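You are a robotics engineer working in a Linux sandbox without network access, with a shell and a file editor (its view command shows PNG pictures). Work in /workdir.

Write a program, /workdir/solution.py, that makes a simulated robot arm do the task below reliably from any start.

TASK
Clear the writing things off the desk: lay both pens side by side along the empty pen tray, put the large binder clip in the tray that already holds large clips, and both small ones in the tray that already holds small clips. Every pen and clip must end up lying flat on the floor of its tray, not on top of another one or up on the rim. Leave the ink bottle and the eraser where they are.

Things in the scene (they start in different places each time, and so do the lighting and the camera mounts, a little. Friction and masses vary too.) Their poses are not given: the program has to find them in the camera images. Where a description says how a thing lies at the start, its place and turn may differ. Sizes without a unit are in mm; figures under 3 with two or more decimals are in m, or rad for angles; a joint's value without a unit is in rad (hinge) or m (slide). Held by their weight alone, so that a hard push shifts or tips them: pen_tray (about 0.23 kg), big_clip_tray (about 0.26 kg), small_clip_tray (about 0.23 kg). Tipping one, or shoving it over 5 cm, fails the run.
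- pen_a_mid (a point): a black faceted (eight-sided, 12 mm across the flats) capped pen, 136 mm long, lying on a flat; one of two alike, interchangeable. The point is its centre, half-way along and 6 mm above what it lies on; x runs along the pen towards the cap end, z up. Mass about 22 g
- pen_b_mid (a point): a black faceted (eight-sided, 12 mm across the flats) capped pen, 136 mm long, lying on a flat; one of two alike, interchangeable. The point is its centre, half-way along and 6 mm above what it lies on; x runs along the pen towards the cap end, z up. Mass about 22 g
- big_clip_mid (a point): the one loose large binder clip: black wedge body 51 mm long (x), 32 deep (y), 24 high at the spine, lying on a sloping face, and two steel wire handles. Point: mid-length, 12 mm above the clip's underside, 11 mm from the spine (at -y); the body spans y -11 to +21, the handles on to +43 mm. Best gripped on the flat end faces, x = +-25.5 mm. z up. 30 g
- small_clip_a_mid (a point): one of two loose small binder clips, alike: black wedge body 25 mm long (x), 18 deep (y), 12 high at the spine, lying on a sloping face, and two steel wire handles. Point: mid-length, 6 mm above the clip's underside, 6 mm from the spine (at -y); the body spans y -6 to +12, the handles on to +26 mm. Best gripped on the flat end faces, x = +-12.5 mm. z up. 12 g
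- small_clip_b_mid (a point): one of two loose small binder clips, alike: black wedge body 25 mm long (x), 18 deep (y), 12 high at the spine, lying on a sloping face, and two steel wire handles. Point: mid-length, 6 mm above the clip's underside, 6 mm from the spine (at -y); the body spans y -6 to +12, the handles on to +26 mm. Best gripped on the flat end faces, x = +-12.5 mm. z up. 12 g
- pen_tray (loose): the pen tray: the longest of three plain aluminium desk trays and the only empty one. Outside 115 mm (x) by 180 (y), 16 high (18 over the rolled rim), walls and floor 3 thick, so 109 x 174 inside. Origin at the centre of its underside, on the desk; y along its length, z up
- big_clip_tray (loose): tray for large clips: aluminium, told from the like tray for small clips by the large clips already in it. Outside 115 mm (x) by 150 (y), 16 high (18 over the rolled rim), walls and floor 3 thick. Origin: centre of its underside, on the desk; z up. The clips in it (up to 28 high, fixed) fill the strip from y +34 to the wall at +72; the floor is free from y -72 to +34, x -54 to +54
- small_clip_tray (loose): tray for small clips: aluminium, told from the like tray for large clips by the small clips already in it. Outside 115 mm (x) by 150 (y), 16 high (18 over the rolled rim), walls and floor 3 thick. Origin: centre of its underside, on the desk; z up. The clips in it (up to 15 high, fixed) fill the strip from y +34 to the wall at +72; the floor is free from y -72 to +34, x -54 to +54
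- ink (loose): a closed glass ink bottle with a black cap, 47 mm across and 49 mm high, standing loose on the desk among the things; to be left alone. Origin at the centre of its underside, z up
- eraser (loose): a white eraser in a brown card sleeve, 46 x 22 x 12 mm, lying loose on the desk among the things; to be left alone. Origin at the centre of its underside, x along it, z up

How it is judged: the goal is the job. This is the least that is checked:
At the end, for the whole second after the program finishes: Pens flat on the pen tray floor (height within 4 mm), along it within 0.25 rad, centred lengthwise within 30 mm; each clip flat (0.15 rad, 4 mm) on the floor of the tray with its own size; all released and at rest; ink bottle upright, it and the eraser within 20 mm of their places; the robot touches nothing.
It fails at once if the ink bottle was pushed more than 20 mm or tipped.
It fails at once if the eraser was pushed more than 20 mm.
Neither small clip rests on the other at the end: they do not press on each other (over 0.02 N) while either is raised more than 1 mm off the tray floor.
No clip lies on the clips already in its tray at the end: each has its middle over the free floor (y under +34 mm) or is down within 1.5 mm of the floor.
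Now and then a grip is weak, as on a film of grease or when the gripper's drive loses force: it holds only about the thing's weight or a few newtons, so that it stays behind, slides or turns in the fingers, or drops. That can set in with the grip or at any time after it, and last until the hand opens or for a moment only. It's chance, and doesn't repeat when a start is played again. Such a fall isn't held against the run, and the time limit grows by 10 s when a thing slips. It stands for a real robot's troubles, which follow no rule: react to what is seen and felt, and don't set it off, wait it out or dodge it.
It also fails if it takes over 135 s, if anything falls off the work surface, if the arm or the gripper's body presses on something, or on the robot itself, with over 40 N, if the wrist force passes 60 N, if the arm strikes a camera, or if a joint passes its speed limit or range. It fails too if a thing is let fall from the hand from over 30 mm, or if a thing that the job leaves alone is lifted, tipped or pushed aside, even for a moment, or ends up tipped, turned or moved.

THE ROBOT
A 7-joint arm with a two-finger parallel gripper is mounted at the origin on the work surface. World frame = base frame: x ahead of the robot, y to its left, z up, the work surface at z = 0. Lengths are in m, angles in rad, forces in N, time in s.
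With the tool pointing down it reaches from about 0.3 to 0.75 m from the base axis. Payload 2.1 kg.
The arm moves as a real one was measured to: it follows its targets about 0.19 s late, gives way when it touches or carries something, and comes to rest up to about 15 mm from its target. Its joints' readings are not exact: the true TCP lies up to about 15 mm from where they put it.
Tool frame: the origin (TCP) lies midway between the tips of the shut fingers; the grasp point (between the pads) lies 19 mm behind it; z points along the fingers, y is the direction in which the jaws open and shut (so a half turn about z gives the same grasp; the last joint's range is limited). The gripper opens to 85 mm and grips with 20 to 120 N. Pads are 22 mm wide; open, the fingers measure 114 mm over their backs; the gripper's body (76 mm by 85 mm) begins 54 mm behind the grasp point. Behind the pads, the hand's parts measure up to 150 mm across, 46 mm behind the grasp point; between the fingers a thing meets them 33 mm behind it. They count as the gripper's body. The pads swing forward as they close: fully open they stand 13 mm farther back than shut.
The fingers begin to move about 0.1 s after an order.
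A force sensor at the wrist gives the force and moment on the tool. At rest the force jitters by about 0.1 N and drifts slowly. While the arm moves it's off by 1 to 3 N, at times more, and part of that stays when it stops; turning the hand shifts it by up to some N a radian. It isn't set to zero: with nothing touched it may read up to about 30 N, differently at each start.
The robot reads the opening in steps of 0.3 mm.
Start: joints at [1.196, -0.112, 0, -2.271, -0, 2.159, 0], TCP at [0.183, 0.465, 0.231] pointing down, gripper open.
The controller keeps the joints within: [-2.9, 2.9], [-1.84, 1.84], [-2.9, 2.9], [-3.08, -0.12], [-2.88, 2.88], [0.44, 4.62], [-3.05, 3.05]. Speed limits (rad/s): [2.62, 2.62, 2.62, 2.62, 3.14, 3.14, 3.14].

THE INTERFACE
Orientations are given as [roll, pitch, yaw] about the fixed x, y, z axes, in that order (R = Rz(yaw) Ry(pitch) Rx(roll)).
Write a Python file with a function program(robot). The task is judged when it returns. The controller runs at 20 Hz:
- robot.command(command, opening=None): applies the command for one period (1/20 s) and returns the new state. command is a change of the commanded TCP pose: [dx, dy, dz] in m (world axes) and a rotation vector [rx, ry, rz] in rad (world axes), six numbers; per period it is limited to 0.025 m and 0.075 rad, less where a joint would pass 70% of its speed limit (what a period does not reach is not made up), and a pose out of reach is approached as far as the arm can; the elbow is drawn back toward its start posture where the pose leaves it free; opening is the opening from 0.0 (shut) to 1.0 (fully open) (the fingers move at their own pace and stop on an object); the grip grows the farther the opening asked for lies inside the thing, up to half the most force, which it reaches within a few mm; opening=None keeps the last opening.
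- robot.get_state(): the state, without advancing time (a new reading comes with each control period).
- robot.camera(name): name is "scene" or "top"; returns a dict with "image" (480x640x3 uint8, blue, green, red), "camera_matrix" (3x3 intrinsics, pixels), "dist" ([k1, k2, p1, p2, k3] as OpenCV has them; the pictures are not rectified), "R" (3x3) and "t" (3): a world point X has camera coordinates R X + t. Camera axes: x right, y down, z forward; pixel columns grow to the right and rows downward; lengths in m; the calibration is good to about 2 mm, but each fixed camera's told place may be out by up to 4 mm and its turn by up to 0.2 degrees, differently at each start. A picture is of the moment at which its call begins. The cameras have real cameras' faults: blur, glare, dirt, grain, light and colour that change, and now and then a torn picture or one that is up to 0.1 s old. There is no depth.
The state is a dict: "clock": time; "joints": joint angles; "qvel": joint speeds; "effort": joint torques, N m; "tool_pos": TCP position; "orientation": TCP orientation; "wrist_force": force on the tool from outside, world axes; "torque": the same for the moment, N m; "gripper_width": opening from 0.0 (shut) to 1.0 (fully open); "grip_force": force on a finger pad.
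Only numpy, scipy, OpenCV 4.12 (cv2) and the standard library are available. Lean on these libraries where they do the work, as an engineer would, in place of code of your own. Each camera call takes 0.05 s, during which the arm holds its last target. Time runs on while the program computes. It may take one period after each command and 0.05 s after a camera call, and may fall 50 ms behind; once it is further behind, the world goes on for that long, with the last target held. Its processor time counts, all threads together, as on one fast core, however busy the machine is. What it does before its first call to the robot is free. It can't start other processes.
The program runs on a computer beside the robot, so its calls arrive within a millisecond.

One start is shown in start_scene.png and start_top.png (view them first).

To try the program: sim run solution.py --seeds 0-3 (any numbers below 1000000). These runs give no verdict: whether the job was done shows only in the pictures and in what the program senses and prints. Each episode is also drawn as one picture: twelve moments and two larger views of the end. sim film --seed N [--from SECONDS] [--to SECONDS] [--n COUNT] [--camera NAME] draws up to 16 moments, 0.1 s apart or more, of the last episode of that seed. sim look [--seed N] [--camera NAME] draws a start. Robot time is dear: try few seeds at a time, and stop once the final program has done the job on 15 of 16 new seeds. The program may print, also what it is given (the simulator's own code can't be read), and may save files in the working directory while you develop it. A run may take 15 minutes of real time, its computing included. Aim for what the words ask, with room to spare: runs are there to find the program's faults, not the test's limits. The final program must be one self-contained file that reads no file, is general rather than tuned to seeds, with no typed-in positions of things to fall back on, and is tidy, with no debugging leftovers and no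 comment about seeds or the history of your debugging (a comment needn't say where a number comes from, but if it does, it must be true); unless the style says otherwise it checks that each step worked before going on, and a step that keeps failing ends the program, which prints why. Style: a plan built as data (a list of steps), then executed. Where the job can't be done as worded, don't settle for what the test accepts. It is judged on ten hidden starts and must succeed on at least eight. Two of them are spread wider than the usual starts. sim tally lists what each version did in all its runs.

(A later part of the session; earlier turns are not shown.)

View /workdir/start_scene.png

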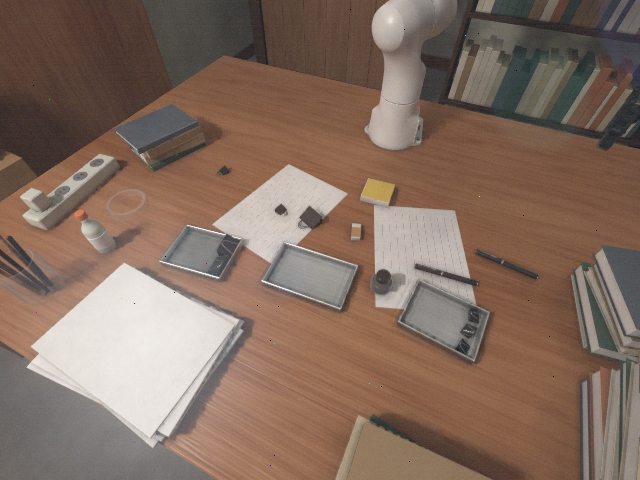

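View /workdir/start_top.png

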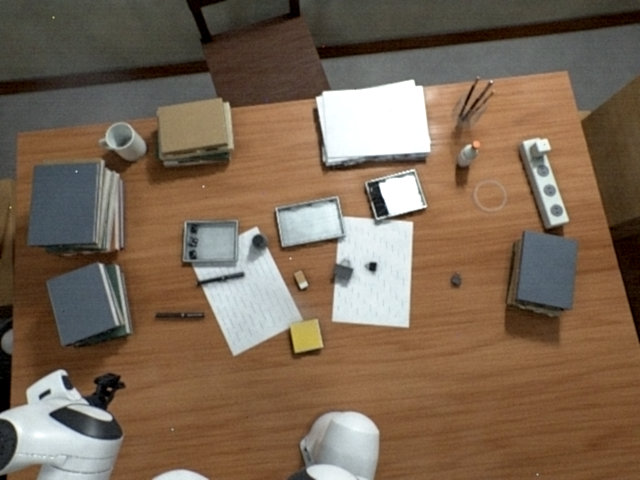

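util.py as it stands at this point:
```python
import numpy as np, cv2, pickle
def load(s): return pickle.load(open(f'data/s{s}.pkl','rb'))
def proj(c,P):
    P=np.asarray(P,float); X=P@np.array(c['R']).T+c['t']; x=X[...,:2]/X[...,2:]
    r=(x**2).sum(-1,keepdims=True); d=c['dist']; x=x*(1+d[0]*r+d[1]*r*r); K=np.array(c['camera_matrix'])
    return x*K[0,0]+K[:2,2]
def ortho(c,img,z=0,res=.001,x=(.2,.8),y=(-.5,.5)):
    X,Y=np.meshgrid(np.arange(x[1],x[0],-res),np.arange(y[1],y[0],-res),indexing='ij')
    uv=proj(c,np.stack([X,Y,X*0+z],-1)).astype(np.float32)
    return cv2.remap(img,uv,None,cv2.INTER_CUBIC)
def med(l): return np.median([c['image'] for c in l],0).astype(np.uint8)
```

```bash
cd /workdir; cat > exp1.py <<'E'
import numpy as np, pickle
from scipy.spatial.transform import Rotation as Ro
def program(robot):
    np.set_printoptions(precision=4,suppress=True,linewidth=200)
    s=robot.get_state(); log=[]; pics=[]
    T={'p':np.array(s['tool_pos']),'R':Ro.from_euler('xyz',s['orientation'])}
    def step(p,R,o=None):
        s=robot.command(np.r_[p-T['p'],(R*T['R'].inv()).as_rotvec()],o); T['p']=np.array(p);T['R']=R
        log.append((T['p'].copy(),R.as_quat(),s)); return s
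    def move(p,yaw,dur,o=None):
        p0,R0=T['p'],T['R']; R=Ro.from_euler('xyz',[np.pi,0,yaw]); rv=(R*R0.inv()).as_rotvec(); n=int(dur*20)
        for i in range(1,n+1):
            u=i/n;u=u*u*(3-2*u); step(p0+(np.array(p)-p0)*u,Ro.from_rotvec(rv*u)*R0,o)
    def wait(d,o=None):
        for i in range(int(d*20)): s=step(T['p'],T['R'],o)
        print(round(s['clock'],2),T['p'],'err',(s['tool_pos']-T['p'])*1e3,(Ro.from_euler('xyz',s['orientation'])*T['R'].inv()).as_rotvec(),s['wrist_force'],s['gripper_width'])
        return s
    def snap(tag): pics.append((tag,robot.get_state(),robot.camera('scene'),robot.camera('top')))
    snap('bg')
    for (x,y,yaw) in [(.45,.2,0.),(.40,0.0,1.2),(.47,-.3,-.6),(.68,0,.4)]:
        move([x,y,.12],yaw,2.);wait(.5);wait(.5,1.);wait(.5);snap('open')
        move([x,y,.04],yaw,1.,.55);wait(.5);wait(.5);snap('half')
        s=wait(1,0.);snap('shut');f0=s['wrist_force']
        for i in range(100):
            s=step(T['p']+[0,0,-.001],T['R'])
            if s['wrist_force'][2]-f0[2]>8:break
        wait(.5);snap('touch')
        move([x,y,.12],yaw,1.);wait(.3)
    pickle.dump((log,pics),open('data/exp1.pkl','wb'))
E
sim run exp1.py --seeds 0; python3 -c "
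from util import *
np.set_printoptions(precision=1,suppress=True,linewidth=200)
log,pics=pickle.load(open('data/exp1.pkl','rb'))
for p,q,s in log[:230:2]: print(round(s['clock'],2),p*1e3,(s['tool_pos']-p)*1e3,s['wrist_force']-log[0][2]['wrist_force'],round(s['gripper_width']*85,1),round(s['grip_force'],1))
T=[]
for tag,s,a,b in pics[1:]:
  t=[]
  for c in (a,b):
    u=proj(c,s['tool_pos']); im=cv2.resize(cv2.getRectSubPix(c['image'],(120,120),(u[0],u[1]-30)),None,fx=4,fy=4,interpolation=cv2.INTER_CUBIC); cv2.circle(im,(240,360),3,(0,0,255),-1); t.append(im)
  T.append(t)
for k in (0,1): cv2.imwrite(f'pics/o{k}.png',np.vstack([np.hstack([t[k] for t in T[i:i+4]]) for i in range(0,16,4)]))
"
```

View /workdir/pics/o0.png

View /workdir/pics/o1.png

```text
seed 0: ran (46.05 s)
  peaks (forces smoothed over 0.04 s; joint_speed as a share of its limit): {'wrist_N': 10.84, 'joint_speed': 0.37}
  printed:
    2.6 [0.45 0.2  0.12] err [-5.4037 -4.5271 -0.3787] [-0.0157  0.0047  0.0165] [  7.7637  13.5073 -23.9356] 1.000327868852459
    3.1 [0.45 0.2  0.12] err [-5.4762 -4.3869 -0.5054] [-0.0145  0.0054  0.0152] [  8.008   13.7027 -23.8587] 1.000327868852459
    3.6 [0.45 0.2  0.12] err [-5.5679 -4.0995 -0.557 ] [-0.0135  0.0059  0.0146] [  7.7991  13.63   -23.9622] 1.000327868852459
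    5.2 [0.45 0.2  0.04] err [-3.8538 -3.2841 -0.9894] [-0.0186  0.0065  0.0025] [  7.822   13.4527 -23.8868] 0.5488524590163933
    5.7 [0.45 0.2  0.04] err [-4.0614 -2.7666 -1.1048] [-0.0158  0.0077  0.0018] [  7.8146  13.5693 -23.7233] 0.5488524590163933
    6.8 [0.45 0.2  0.04] err [-4.3846 -2.0214 -1.2539] [-0.0114  0.0096  0.0006] [  7.8802  13.6287 -23.7134] 0.0
    9.9 [ 0.45  0.2  -0.01] err [-6.1569 -2.5145 13.9751] [-0.007   0.0085 -0.0008] [  4.3315  11.903  -14.0229] -0.0
    11.3 [0.45 0.2  0.12] err [ 2.7333  4.4014 -1.9531] [ 0.0145 -0.0103 -0.0012] [  7.5162  13.2707 -23.7036] 0.0
    13.8 [0.4  0.   0.12] err [-0.1755  3.2697 -3.2872] [ 0.0069  0.0231 -0.0169] [  7.163   14.0535 -23.6386] 0.0
    14.3 [0.4  0.   0.12] err [-0.2341  2.1764 -3.0687] [ 0.0012  0.0224 -0.0129] [  7.2688  14.4684 -23.6164] 0.6786885245901638
    14.8 [0.4  0.   0.12] err [-0.2874  1.1235 -2.9113] [-0.0037  0.0219 -0.0101] [  7.2148  14.2753 -23.6596] 1.000327868852459
    16.4 [0.4  0.   0.04] err [-6.0893  0.7278 -0.5071] [-0.006   0.015  -0.0054] [  7.0761  14.1808 -23.5636] 0.5488524590163933
    16.9 [0.4  0.   0.04] err [-6.066   0.7893 -0.5051] [-0.0056  0.015  -0.0055] [  7.2851  14.3058 -23.5668] 0.5488524590163933
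    18.0 [0.4  0.   0.04] err [-6.0425  0.8874 -0.5001] [-0.005   0.0149 -0.0057] [  7.1993  14.3395 -23.5974] 0.0
    20.8 [ 0.4    0.    -0.004] err [-6.4709  0.8856  7.2295] [-0.0044  0.0108 -0.005 ] [  2.1912  14.0771 -14.1849] -0.0
    22.2 [0.4  0.   0.12] err [ 3.7609  2.5532 -1.948 ] [ 0.0048 -0.0113 -0.0071] [  7.3253  14.3657 -24.0818] 0.0
    24.7 [ 0.47 -0.3   0.12] err [-2.5886  1.4395 -1.9613] [-0.0196 -0.0079  0.0166] [  7.5842  13.3492 -23.6291] 0.0
    25.2 [ 0.47 -0.3   0.12] err [-1.9602  2.2795 -2.2411] [-0.0149 -0.0106  0.0136] [  7.8102  13.1885 -23.5252] 0.6786885245901638
    25.7 [ 0.47 -0.3   0.12] err [-1.3785  2.9906 -2.3907] [-0.0109 -0.0129  0.0115] [  7.6421  13.1321 -23.5248] 1.000327868852459
    27.3 [ 0.47 -0.3   0.04] err [-5.1417  4.524  -1.3568] [0.0017 0.0137 0.0119] [  8.0496  13.2247 -23.8478] 0.5488524590163933
    27.8 [ 0.47 -0.3   0.04] err [-4.7732  5.0337 -1.4341] [0.0045 0.0118 0.0104] [  7.9396  13.3444 -23.6278] 0.5488524590163933
    28.9 [ 0.47 -0.3   0.04] err [-4.2621  5.8596 -1.5793] [0.0088 0.0091 0.0074] [  7.8513  13.1422 -23.6379] 0.0
    32.05 [ 0.47  -0.3   -0.011] err [-5.4239  6.9951 15.5569] [0.0094 0.0063 0.0043] [  4.969   15.0491 -14.1009] -0.0
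    33.45 [ 0.47 -0.3   0.12] err [ 4.6157  2.1969 -1.7408] [-0.0004 -0.0201  0.0061] [  7.777   13.5425 -23.6158] 0.0
    35.95 [0.68 0.   0.12] err [-2.3258  2.5632 -2.0182] [ 0.0085 -0.016  -0.014 ] [  7.7974  14.1041 -23.3983] 0.0
    36.45 [0.68 0.   0.12] err [-1.9133  0.4238 -2.6215] [-0.006  -0.0158 -0.0087] [  7.6891  13.8934 -23.6458] 0.6786885245901638
    36.95 [0.68 0.   0.12] err [-1.6603  0.1008 -2.9422] [-0.0068 -0.0152 -0.0085] [  7.8978  14.1746 -23.4767] 1.000327868852459
    38.55 [0.68 0.   0.04] err [-5.9433  0.5008 -2.0676] [-0.0047  0.0122 -0.0078] [  7.9505  13.9173 -23.4917] 0.5488524590163933
    39.05 [0.68 0.   0.04] err [-5.9482  0.5156 -2.2406] [-0.0047  0.0123 -0.0078] [  8.0518  13.9253 -23.4852] 0.5488524590163933
    40.15 [0.68 0.   0.04] err [-5.9554  0.5355 -2.444 ] [-0.0047  0.0124 -0.0078] [  7.9039  14.0295 -23.6131] 0.0
    43.35 [ 0.68   0.    -0.012] err [-7.4609  0.6536 17.6018] [-0.0033  0.0122 -0.0083] [  4.703   13.842  -13.9111] -0.0
    44.75 [0.68 0.   0.12] err [ 3.517   0.2003 -1.8073] [-0.0072 -0.0177 -0.0084] [  7.5138  13.9586 -24.0852] 0.0
seed 0 drawn, picture: /workdir/pics/film_25_0.png
1 run
0.15 [183.  463.4 229.1] [-0.5  0.5  0.2] [0. 0. 0.] 85.0 0.0
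0.25 [186.8 459.7 227.6] [-4.3  4.2  1.7] [ 0. -0.  0.] 85.0 0.0
0.35 [194.  452.6 224.6] [-11.   10.6   4.2] [-0.5  1.1  0.7] 85.0 0.0
0.45 [204.2 442.5 220.5] [-18.   17.3   6.2] [-0.4  0.7  1. ] 85.0 0.0
0.55 [217.  429.9 215.2] [-23.5  23.3   7.5] [-0.9  1.  -0.9] 85.0 0.0
0.65 [232.1 415.  209.1] [-27.   29.1   8. ] [-0.9  1.9  0.2] 85.0 0.0
0.75 [248.9 398.4 202.2] [-29.4  33.6   8.3] [-2.5 -0.8  0.9] 85.0 0.0
0.85 [267.1 380.4 194.7] [-31.4  36.7   8.9] [ 0.  -1.1  0.3] 85.0 0.0
0.95 [286.4 361.4 186.9] [-32.9  38.6   9.8] [-0.8 -0.9 -1.1] 85.0 0.0
1.05 [306.2 341.9 178.8] [-33.9  39.4  10.7] [0.1 0.5 0.7] 85.0 0.0
1.15 [326.3 322.1 170.6] [-34.6  39.4  11.4] [ 1.2  0.4 -0.2] 85.0 0.0
1.25 [346.1 302.5 162.5] [-35.3  38.2  12.5] [-0.   0.2 -0.1] 85.0 0.0
1.35 [365.4 283.5 154.6] [-36.   36.1  14.3] [-0.4  1.3 -2.2] 85.0 0.0
1.45 [383.6 265.5 147.1] [-35.9  33.6  15.8] [ 0.3 -2.   0. ] 85.0 0.0
1.55 [400.4 248.9 140.3] [-34.7  30.8  16.2] [0.3 0.6 0.6] 85.0 0.0
1.65 [415.5 234.1 134.1] [-33.   26.8  14.8] [1.1 0.3 1.7] 85.0 0.0
1.75 [428.3 221.4 128.9] [-31.2  21.6  12.2] [ 0.5  0.2 -0.4] 85.0 0.0
1.85 [438.5 211.3 124.7] [-28.1  15.9   9.6] [ 1.4 -1.3 -0.8] 85.0 0.0
1.95 [445.7 204.2 121.8] [-23.4  10.    7.3] [ 2.3 -1.1 -0.7] 85.0 0.0
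2.05 [449.5 200.5 120.2] [-17.5   4.3   4.8] [ 2.2 -0.7  0. ] 85.0 0.0
2.15 [450. 200. 120.] [-11.   -1.5   2.1] [ 0.5 -0.5 -0.7] 85.0 0.0
2.25 [450. 200. 120.] [-7.  -5.   0.2] [ 1.2 -0.9  0.2] 85.0 0.0
2.35 [450. 200. 120.] [-5.3 -6.2 -0.6] [ 0.8 -0.8 -0.3] 85.0 0.0
2.45 [450. 200. 120.] [-5.1 -5.7 -0.5] [ 0.5 -0.4 -0.2] 85.0 0.0
2.55 [450. 200. 120.] [-5.3 -4.8 -0.4] [ 0.5 -0.6 -0.2] 85.0 0.0
2.65 [450. 200. 120.] [-5.5 -4.3 -0.4] [ 0.8 -0.6 -0.1] 85.0 0.0
2.75 [450. 200. 120.] [-5.6 -4.2 -0.4] [ 0.6 -0.5 -0.2] 85.0 0.0
2.85 [450. 200. 120.] [-5.5 -4.3 -0.4] [ 0.6 -0.8 -0.1] 85.0 0.0
2.95 [450. 200. 120.] [-5.5 -4.4 -0.5] [ 0.7 -0.6 -0.1] 85.0 0.0
3.05 [450. 200. 120.] [-5.5 -4.4 -0.5] [ 0.7 -0.7 -0.1] 85.0 0.0
3.15 [450. 200. 120.] [-5.5 -4.3 -0.5] [ 0.8 -0.7 -0.3] 85.0 0.0
3.25 [450. 200. 120.] [-5.5 -4.3 -0.5] [ 0.7 -0.7 -0.1] 85.0 0.0
3.35 [450. 200. 120.] [-5.5 -4.2 -0.5] [ 0.7 -0.7  0. ] 85.0 0.0
3.45 [450. 200. 120.] [-5.5 -4.2 -0.5] [ 0.7 -0.6 -0. ] 85.0 0.0
3.55 [450. 200. 120.] [-5.6 -4.1 -0.5] [ 0.7 -0.7 -0.1] 85.0 0.0
3.75 [450.  200.  119.4] [-5.6 -4.1  0. ] [ 0.7 -0.6 -0.2] 85.0 0.0
3.85 [450.  200.  115.1] [-5.6 -4.1  4.3] [ 0.6 -0.7 -0.1] 79.5 0.0
3.95 [450.  200.  107.5] [-5.3 -3.9 11.5] [ 0.6 -0.5  0.1] 66.0 0.0
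4.05 [450.  200.   97.5] [-4.3 -3.6 18.9] [ 0.7 -0.7  0.6] 51.4 0.0
4.15 [450. 200.  86.] [-3.  -3.4 24.5] [ 1.  -1.3  0.4] 46.7 0.0
4.25 [450. 200.  74.] [-2.2 -3.  27. ] [ 0.8 -1.4  1. ] 46.7 0.0
4.35 [450.  200.   62.5] [-2.2 -2.9 26.5] [ 0.8 -1.2 -0.6] 46.7 0.0
4.45 [450.  200.   52.5] [-2.5 -2.8 23.7] [ 1.2  0.  -0.8] 46.7 0.0
4.55 [450.  200.   44.9] [-2.8 -2.8 19.1] [ 1.4  0.3 -1. ] 46.7 0.0
4.65 [450.  200.   40.6] [-3.  -2.9 12.8] [ 1.2 -0.7 -0.6] 46.7 0.0
4.75 [450. 200.  40.] [-3.4 -3.1  5.2] [ 0.3 -1.3 -0. ] 46.7 0.0
4.85 [450. 200.  40.] [-3.9 -3.5  0.4] [ 0.7 -1.  -0.7] 46.7 0.0
4.95 [450. 200.  40.] [-4.  -3.6 -1. ] [ 0.7 -0.5 -0.3] 46.7 0.0
5.05 [450. 200.  40.] [-3.9 -3.4 -1. ] [ 0.6 -0.6  0. ] 46.7 0.0
5.15 [450. 200.  40.] [-3.8 -3.3 -1. ] [ 0.4 -0.7 -0.3] 46.7 0.0
5.25 [450. 200.  40.] [-3.9 -3.2 -1. ] [ 0.6 -0.9  0.1] 46.7 0.0
5.35 [450. 200.  40.] [-3.9 -3.1 -1. ] [ 0.7 -0.5  0.1] 46.7 0.0
5.45 [450. 200.  40.] [-4.  -3.  -1.1] [ 0.6 -0.6  0.1] 46.7 0.0
5.55 [450. 200.  40.] [-4.  -2.9 -1.1] [ 0.7 -0.6  0.2] 46.7 0.0
5.65 [450. 200.  40.] [-4.  -2.8 -1.1] [ 0.5 -0.6  0.1] 46.7 0.0
5.85 [450. 200.  40.] [-4.1 -2.7 -1.1] [ 0.7 -0.7 -0.1] 46.7 0.0
5.95 [450. 200.  40.] [-4.1 -2.6 -1.1] [ 0.8 -0.7 -0. ] 40.9 0.0
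6.05 [450. 200.  40.] [-4.1 -2.6 -1.1] [ 0.7 -0.7 -0. ] 26.1 0.0
6.15 [450. 200.  40.] [-4.2 -2.4 -1.2] [ 0.7 -0.6 -0.1] 11.0 0.0
6.25 [450. 200.  40.] [-4.2 -2.4 -1.2] [ 0.6 -0.6  0. ] 0.3 0.0
6.35 [450. 200.  40.] [-4.3 -2.3 -1.2] [ 0.7 -0.6  0.1] 0.0 0.0
6.45 [450. 200.  40.] [-4.3 -2.3 -1.2] [ 0.7 -0.6 -0.1] 0.0 0.0
6.55 [450. 200.  40.] [-4.3 -2.2 -1.2] [ 0.6 -0.7  0. ] 0.0 0.0
6.65 [450. 200.  40.] [-4.3 -2.1 -1.2] [ 0.7 -0.6 -0.1] 0.0 0.0
6.75 [450. 200.  40.] [-4.4 -2.1 -1.3] [ 0.7 -0.6  0.1] 0.0 0.0
6.95 [450. 200.  39.] [-4.4 -2.  -0.3] [ 0.6 -0.5  0.1] 0.0 0.0
7.05 [450. 200.  37.] [-4.4 -1.9  1.7] [ 0.7 -0.7  0.1] 0.0 0.0
7.15 [450. 200.  35.] [-4.2 -1.8  3.8] [ 0.7 -0.4  0.3] 0.0 0.0
7.25 [450. 200.  33.] [-4.  -1.6  5.5] [ 0.6 -0.4 -0. ] 0.0 0.0
7.35 [450. 200.  31.] [-3.9 -1.5  6.3] [ 1.  -0.6  0.4] 0.0 0.0
7.45 [450. 200.  29.] [-3.9 -1.5  6.4] [ 0.5 -0.2  0.1] 0.0 0.0
7.55 [450. 200.  27.] [-4.1 -1.6  6.2] [ 1.1 -0.5  0. ] 0.0 0.0
7.65 [450. 200.  25.] [-4.2 -1.7  5.9] [ 0.4 -0.7 -0.1] 0.0 0.0
7.75 [450. 200.  23.] [-4.3 -1.8  5.8] [ 0.4 -0.4  0.2] 0.0 0.0
7.85 [450. 200.  21.] [-4.5 -1.8  5.7] [ 0.9 -0.5  0.3] 0.0 0.0
7.95 [450. 200.  19.] [-4.6 -1.8  5.8] [ 0.6 -0.5  0.2] 0.0 0.0
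8.05 [450. 200.  17.] [-4.7 -1.9  5.8] [ 0.6 -0.4 -0.2] 0.0 0.0
8.15 [450. 200.  15.] [-4.8 -1.9  5.9] [ 0.3 -0.8  0. ] 0.0 0.0
8.25 [450. 200.  13.] [-5.  -2.   5.9] [ 0.8 -0.9  0.2] 0.0 0.0
8.35 [450. 200.  11.] [-5.1 -2.   5.9] [ 0.3 -1.1  0.5] 0.0 0.0
8.45 [450. 200.   9.] [-5.3 -2.1  5.9] [ 0.2 -0.7  0.3] 0.0 0.0
8.55 [450. 200.   7.] [-5.4 -2.2  6. ] [ 0.8 -0.8 -0. ] 0.0 0.0
8.65 [450. 200.   5.] [-5.6 -2.3  6. ] [ 0.6 -1.4 -0.3] 0.0 0.0
8.75 [450. 200.   3.] [-5.8 -2.4  6. ] [ 1.1 -0.5  0.2] 0.0 0.0
8.85 [450. 200.   1.] [-5.9 -2.5  6.1] [ 0.3 -0.4 -0.3] 0.0 0.0
8.95 [450. 200.  -1.] [-6.2 -2.6  6.1] [-0.  -1.  -0.1] 0.0 0.0
9.05 [450. 200.  -3.] [-6.1 -2.5  7.1] [-1.9 -1.8  4.7] -0.0 1.9
9.15 [450. 200.  -5.] [-6.1 -2.5  9.1] [-1.9 -2.   6. ] -0.0 3.0
9.25 [450. 200.  -7.] [-6.1 -2.5 11.1] [-2.1 -1.9  6.5] -0.0 3.1
9.35 [450. 200.  -9.] [-6.1 -2.5 13. ] [-2.2 -2.1  7.5] -0.0 3.7
9.45 [450. 200. -10.] [-6.1 -2.5 14. ] [-2.6 -2.2  8.9] -0.0 4.4
9.55 [450. 200. -10.] [-6.2 -2.5 14. ] [-2.8 -2.2  9.5] -0.0 4.7
9.65 [450. 200. -10.] [-6.2 -2.5 14. ] [-2.8 -2.4  9.6] -0.0 4.7
9.75 [450. 200. -10.] [-6.1 -2.5 14. ] [-2.9 -2.4  9.7] -0.0 4.8
9.85 [450. 200. -10.] [-6.2 -2.5 14. ] [-2.8 -2.3  9.8] -0.0 4.8
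10.05 [450.  200.   -9.1] [-6.2 -2.5 13. ] [-2.9 -2.4  9.9] -0.0 4.9
10.15 [450.  200.   -2.1] [-6.2 -2.5  6.1] [-2.9 -2.4  9.9] -0.0 4.9
10.25 [450.  200.   10.3] [-6.1 -2.5 -6.3] [-3.1 -2.5  8. ] -0.0 3.9
10.35 [450.  200.   26.6] [ -5.7  -2.3 -22.2] [ 0.2 -1.4 -0.6] -0.0 0.0
10.45 [450.  200.   45.3] [ -2.8  -0.7 -37.6] [ 0.3 -0.1 -1.4] 0.0 0.0
10.55 [450.  200.   64.7] [  0.1   1.  -47.6] [ 1.1 -1.  -0.5] 0.0 0.0
10.65 [450.  200.   83.4] [  2.3   2.5 -49.9] [ 1.4 -1.6  0.2] 0.0 0.0
10.75 [450.  200.   99.7] [  3.9   3.9 -45.5] [ 0.8 -2.1  1.2] 0.0 0.0
10.85 [450.  200.  112.1] [  4.5   4.7 -36.5] [ 0.1 -1.9 -0.6] 0.0 0.0
10.95 [450.  200.  119.1] [  4.2   4.9 -24.6] [ 1.8 -1.5  0.6] 0.0 0.0
11.05 [450. 200. 120.] [  3.4   4.7 -11.7] [ 1.9 -0.4  1.1] 0.0 0.0
11.15 [450. 200. 120.] [ 3.1  4.6 -3.8] [ 0.  -0.6  0.6] 0.0 0.0
11.25 [450. 200. 120.] [ 2.9  4.5 -1.8] [ 0.6 -0.6  0.5] 0.0 0.0
11.35 [449.9 199.6 120. ] [ 2.7  4.7 -2. ] [ 0.4 -0.7 -0. ] 0.0 0.0
11.45 [449.2 196.8 120. ] [ 3.3  7.4 -2.1] [ 0.5 -0.6 -0.3] 0.0 0.0
11.55 [447.9 191.4 120. ] [ 4.6 12.1 -2.3] [ 0.6 -0.4  0. ] 0.0 0.0
11.65 [445.9 183.8 120. ] [ 6.1 17.5 -3.3] [ 0.9 -0.3  0.9] 0.0 0.0
11.75 [443.5 174.2 120. ] [ 7.6 22.6 -5. ] [ 1.1 -1.2  0.3] 0.0 0.0
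11.85 [440.7 162.9 120. ] [ 8.9 26.6 -6.7] [ 0.3 -0.9  0.6] 0.0 0.0
11.95 [437.6 150.4 120. ] [ 9.8 29.6 -7.5] [ 2.4 -0.9 -0.6] 0.0 0.0
```

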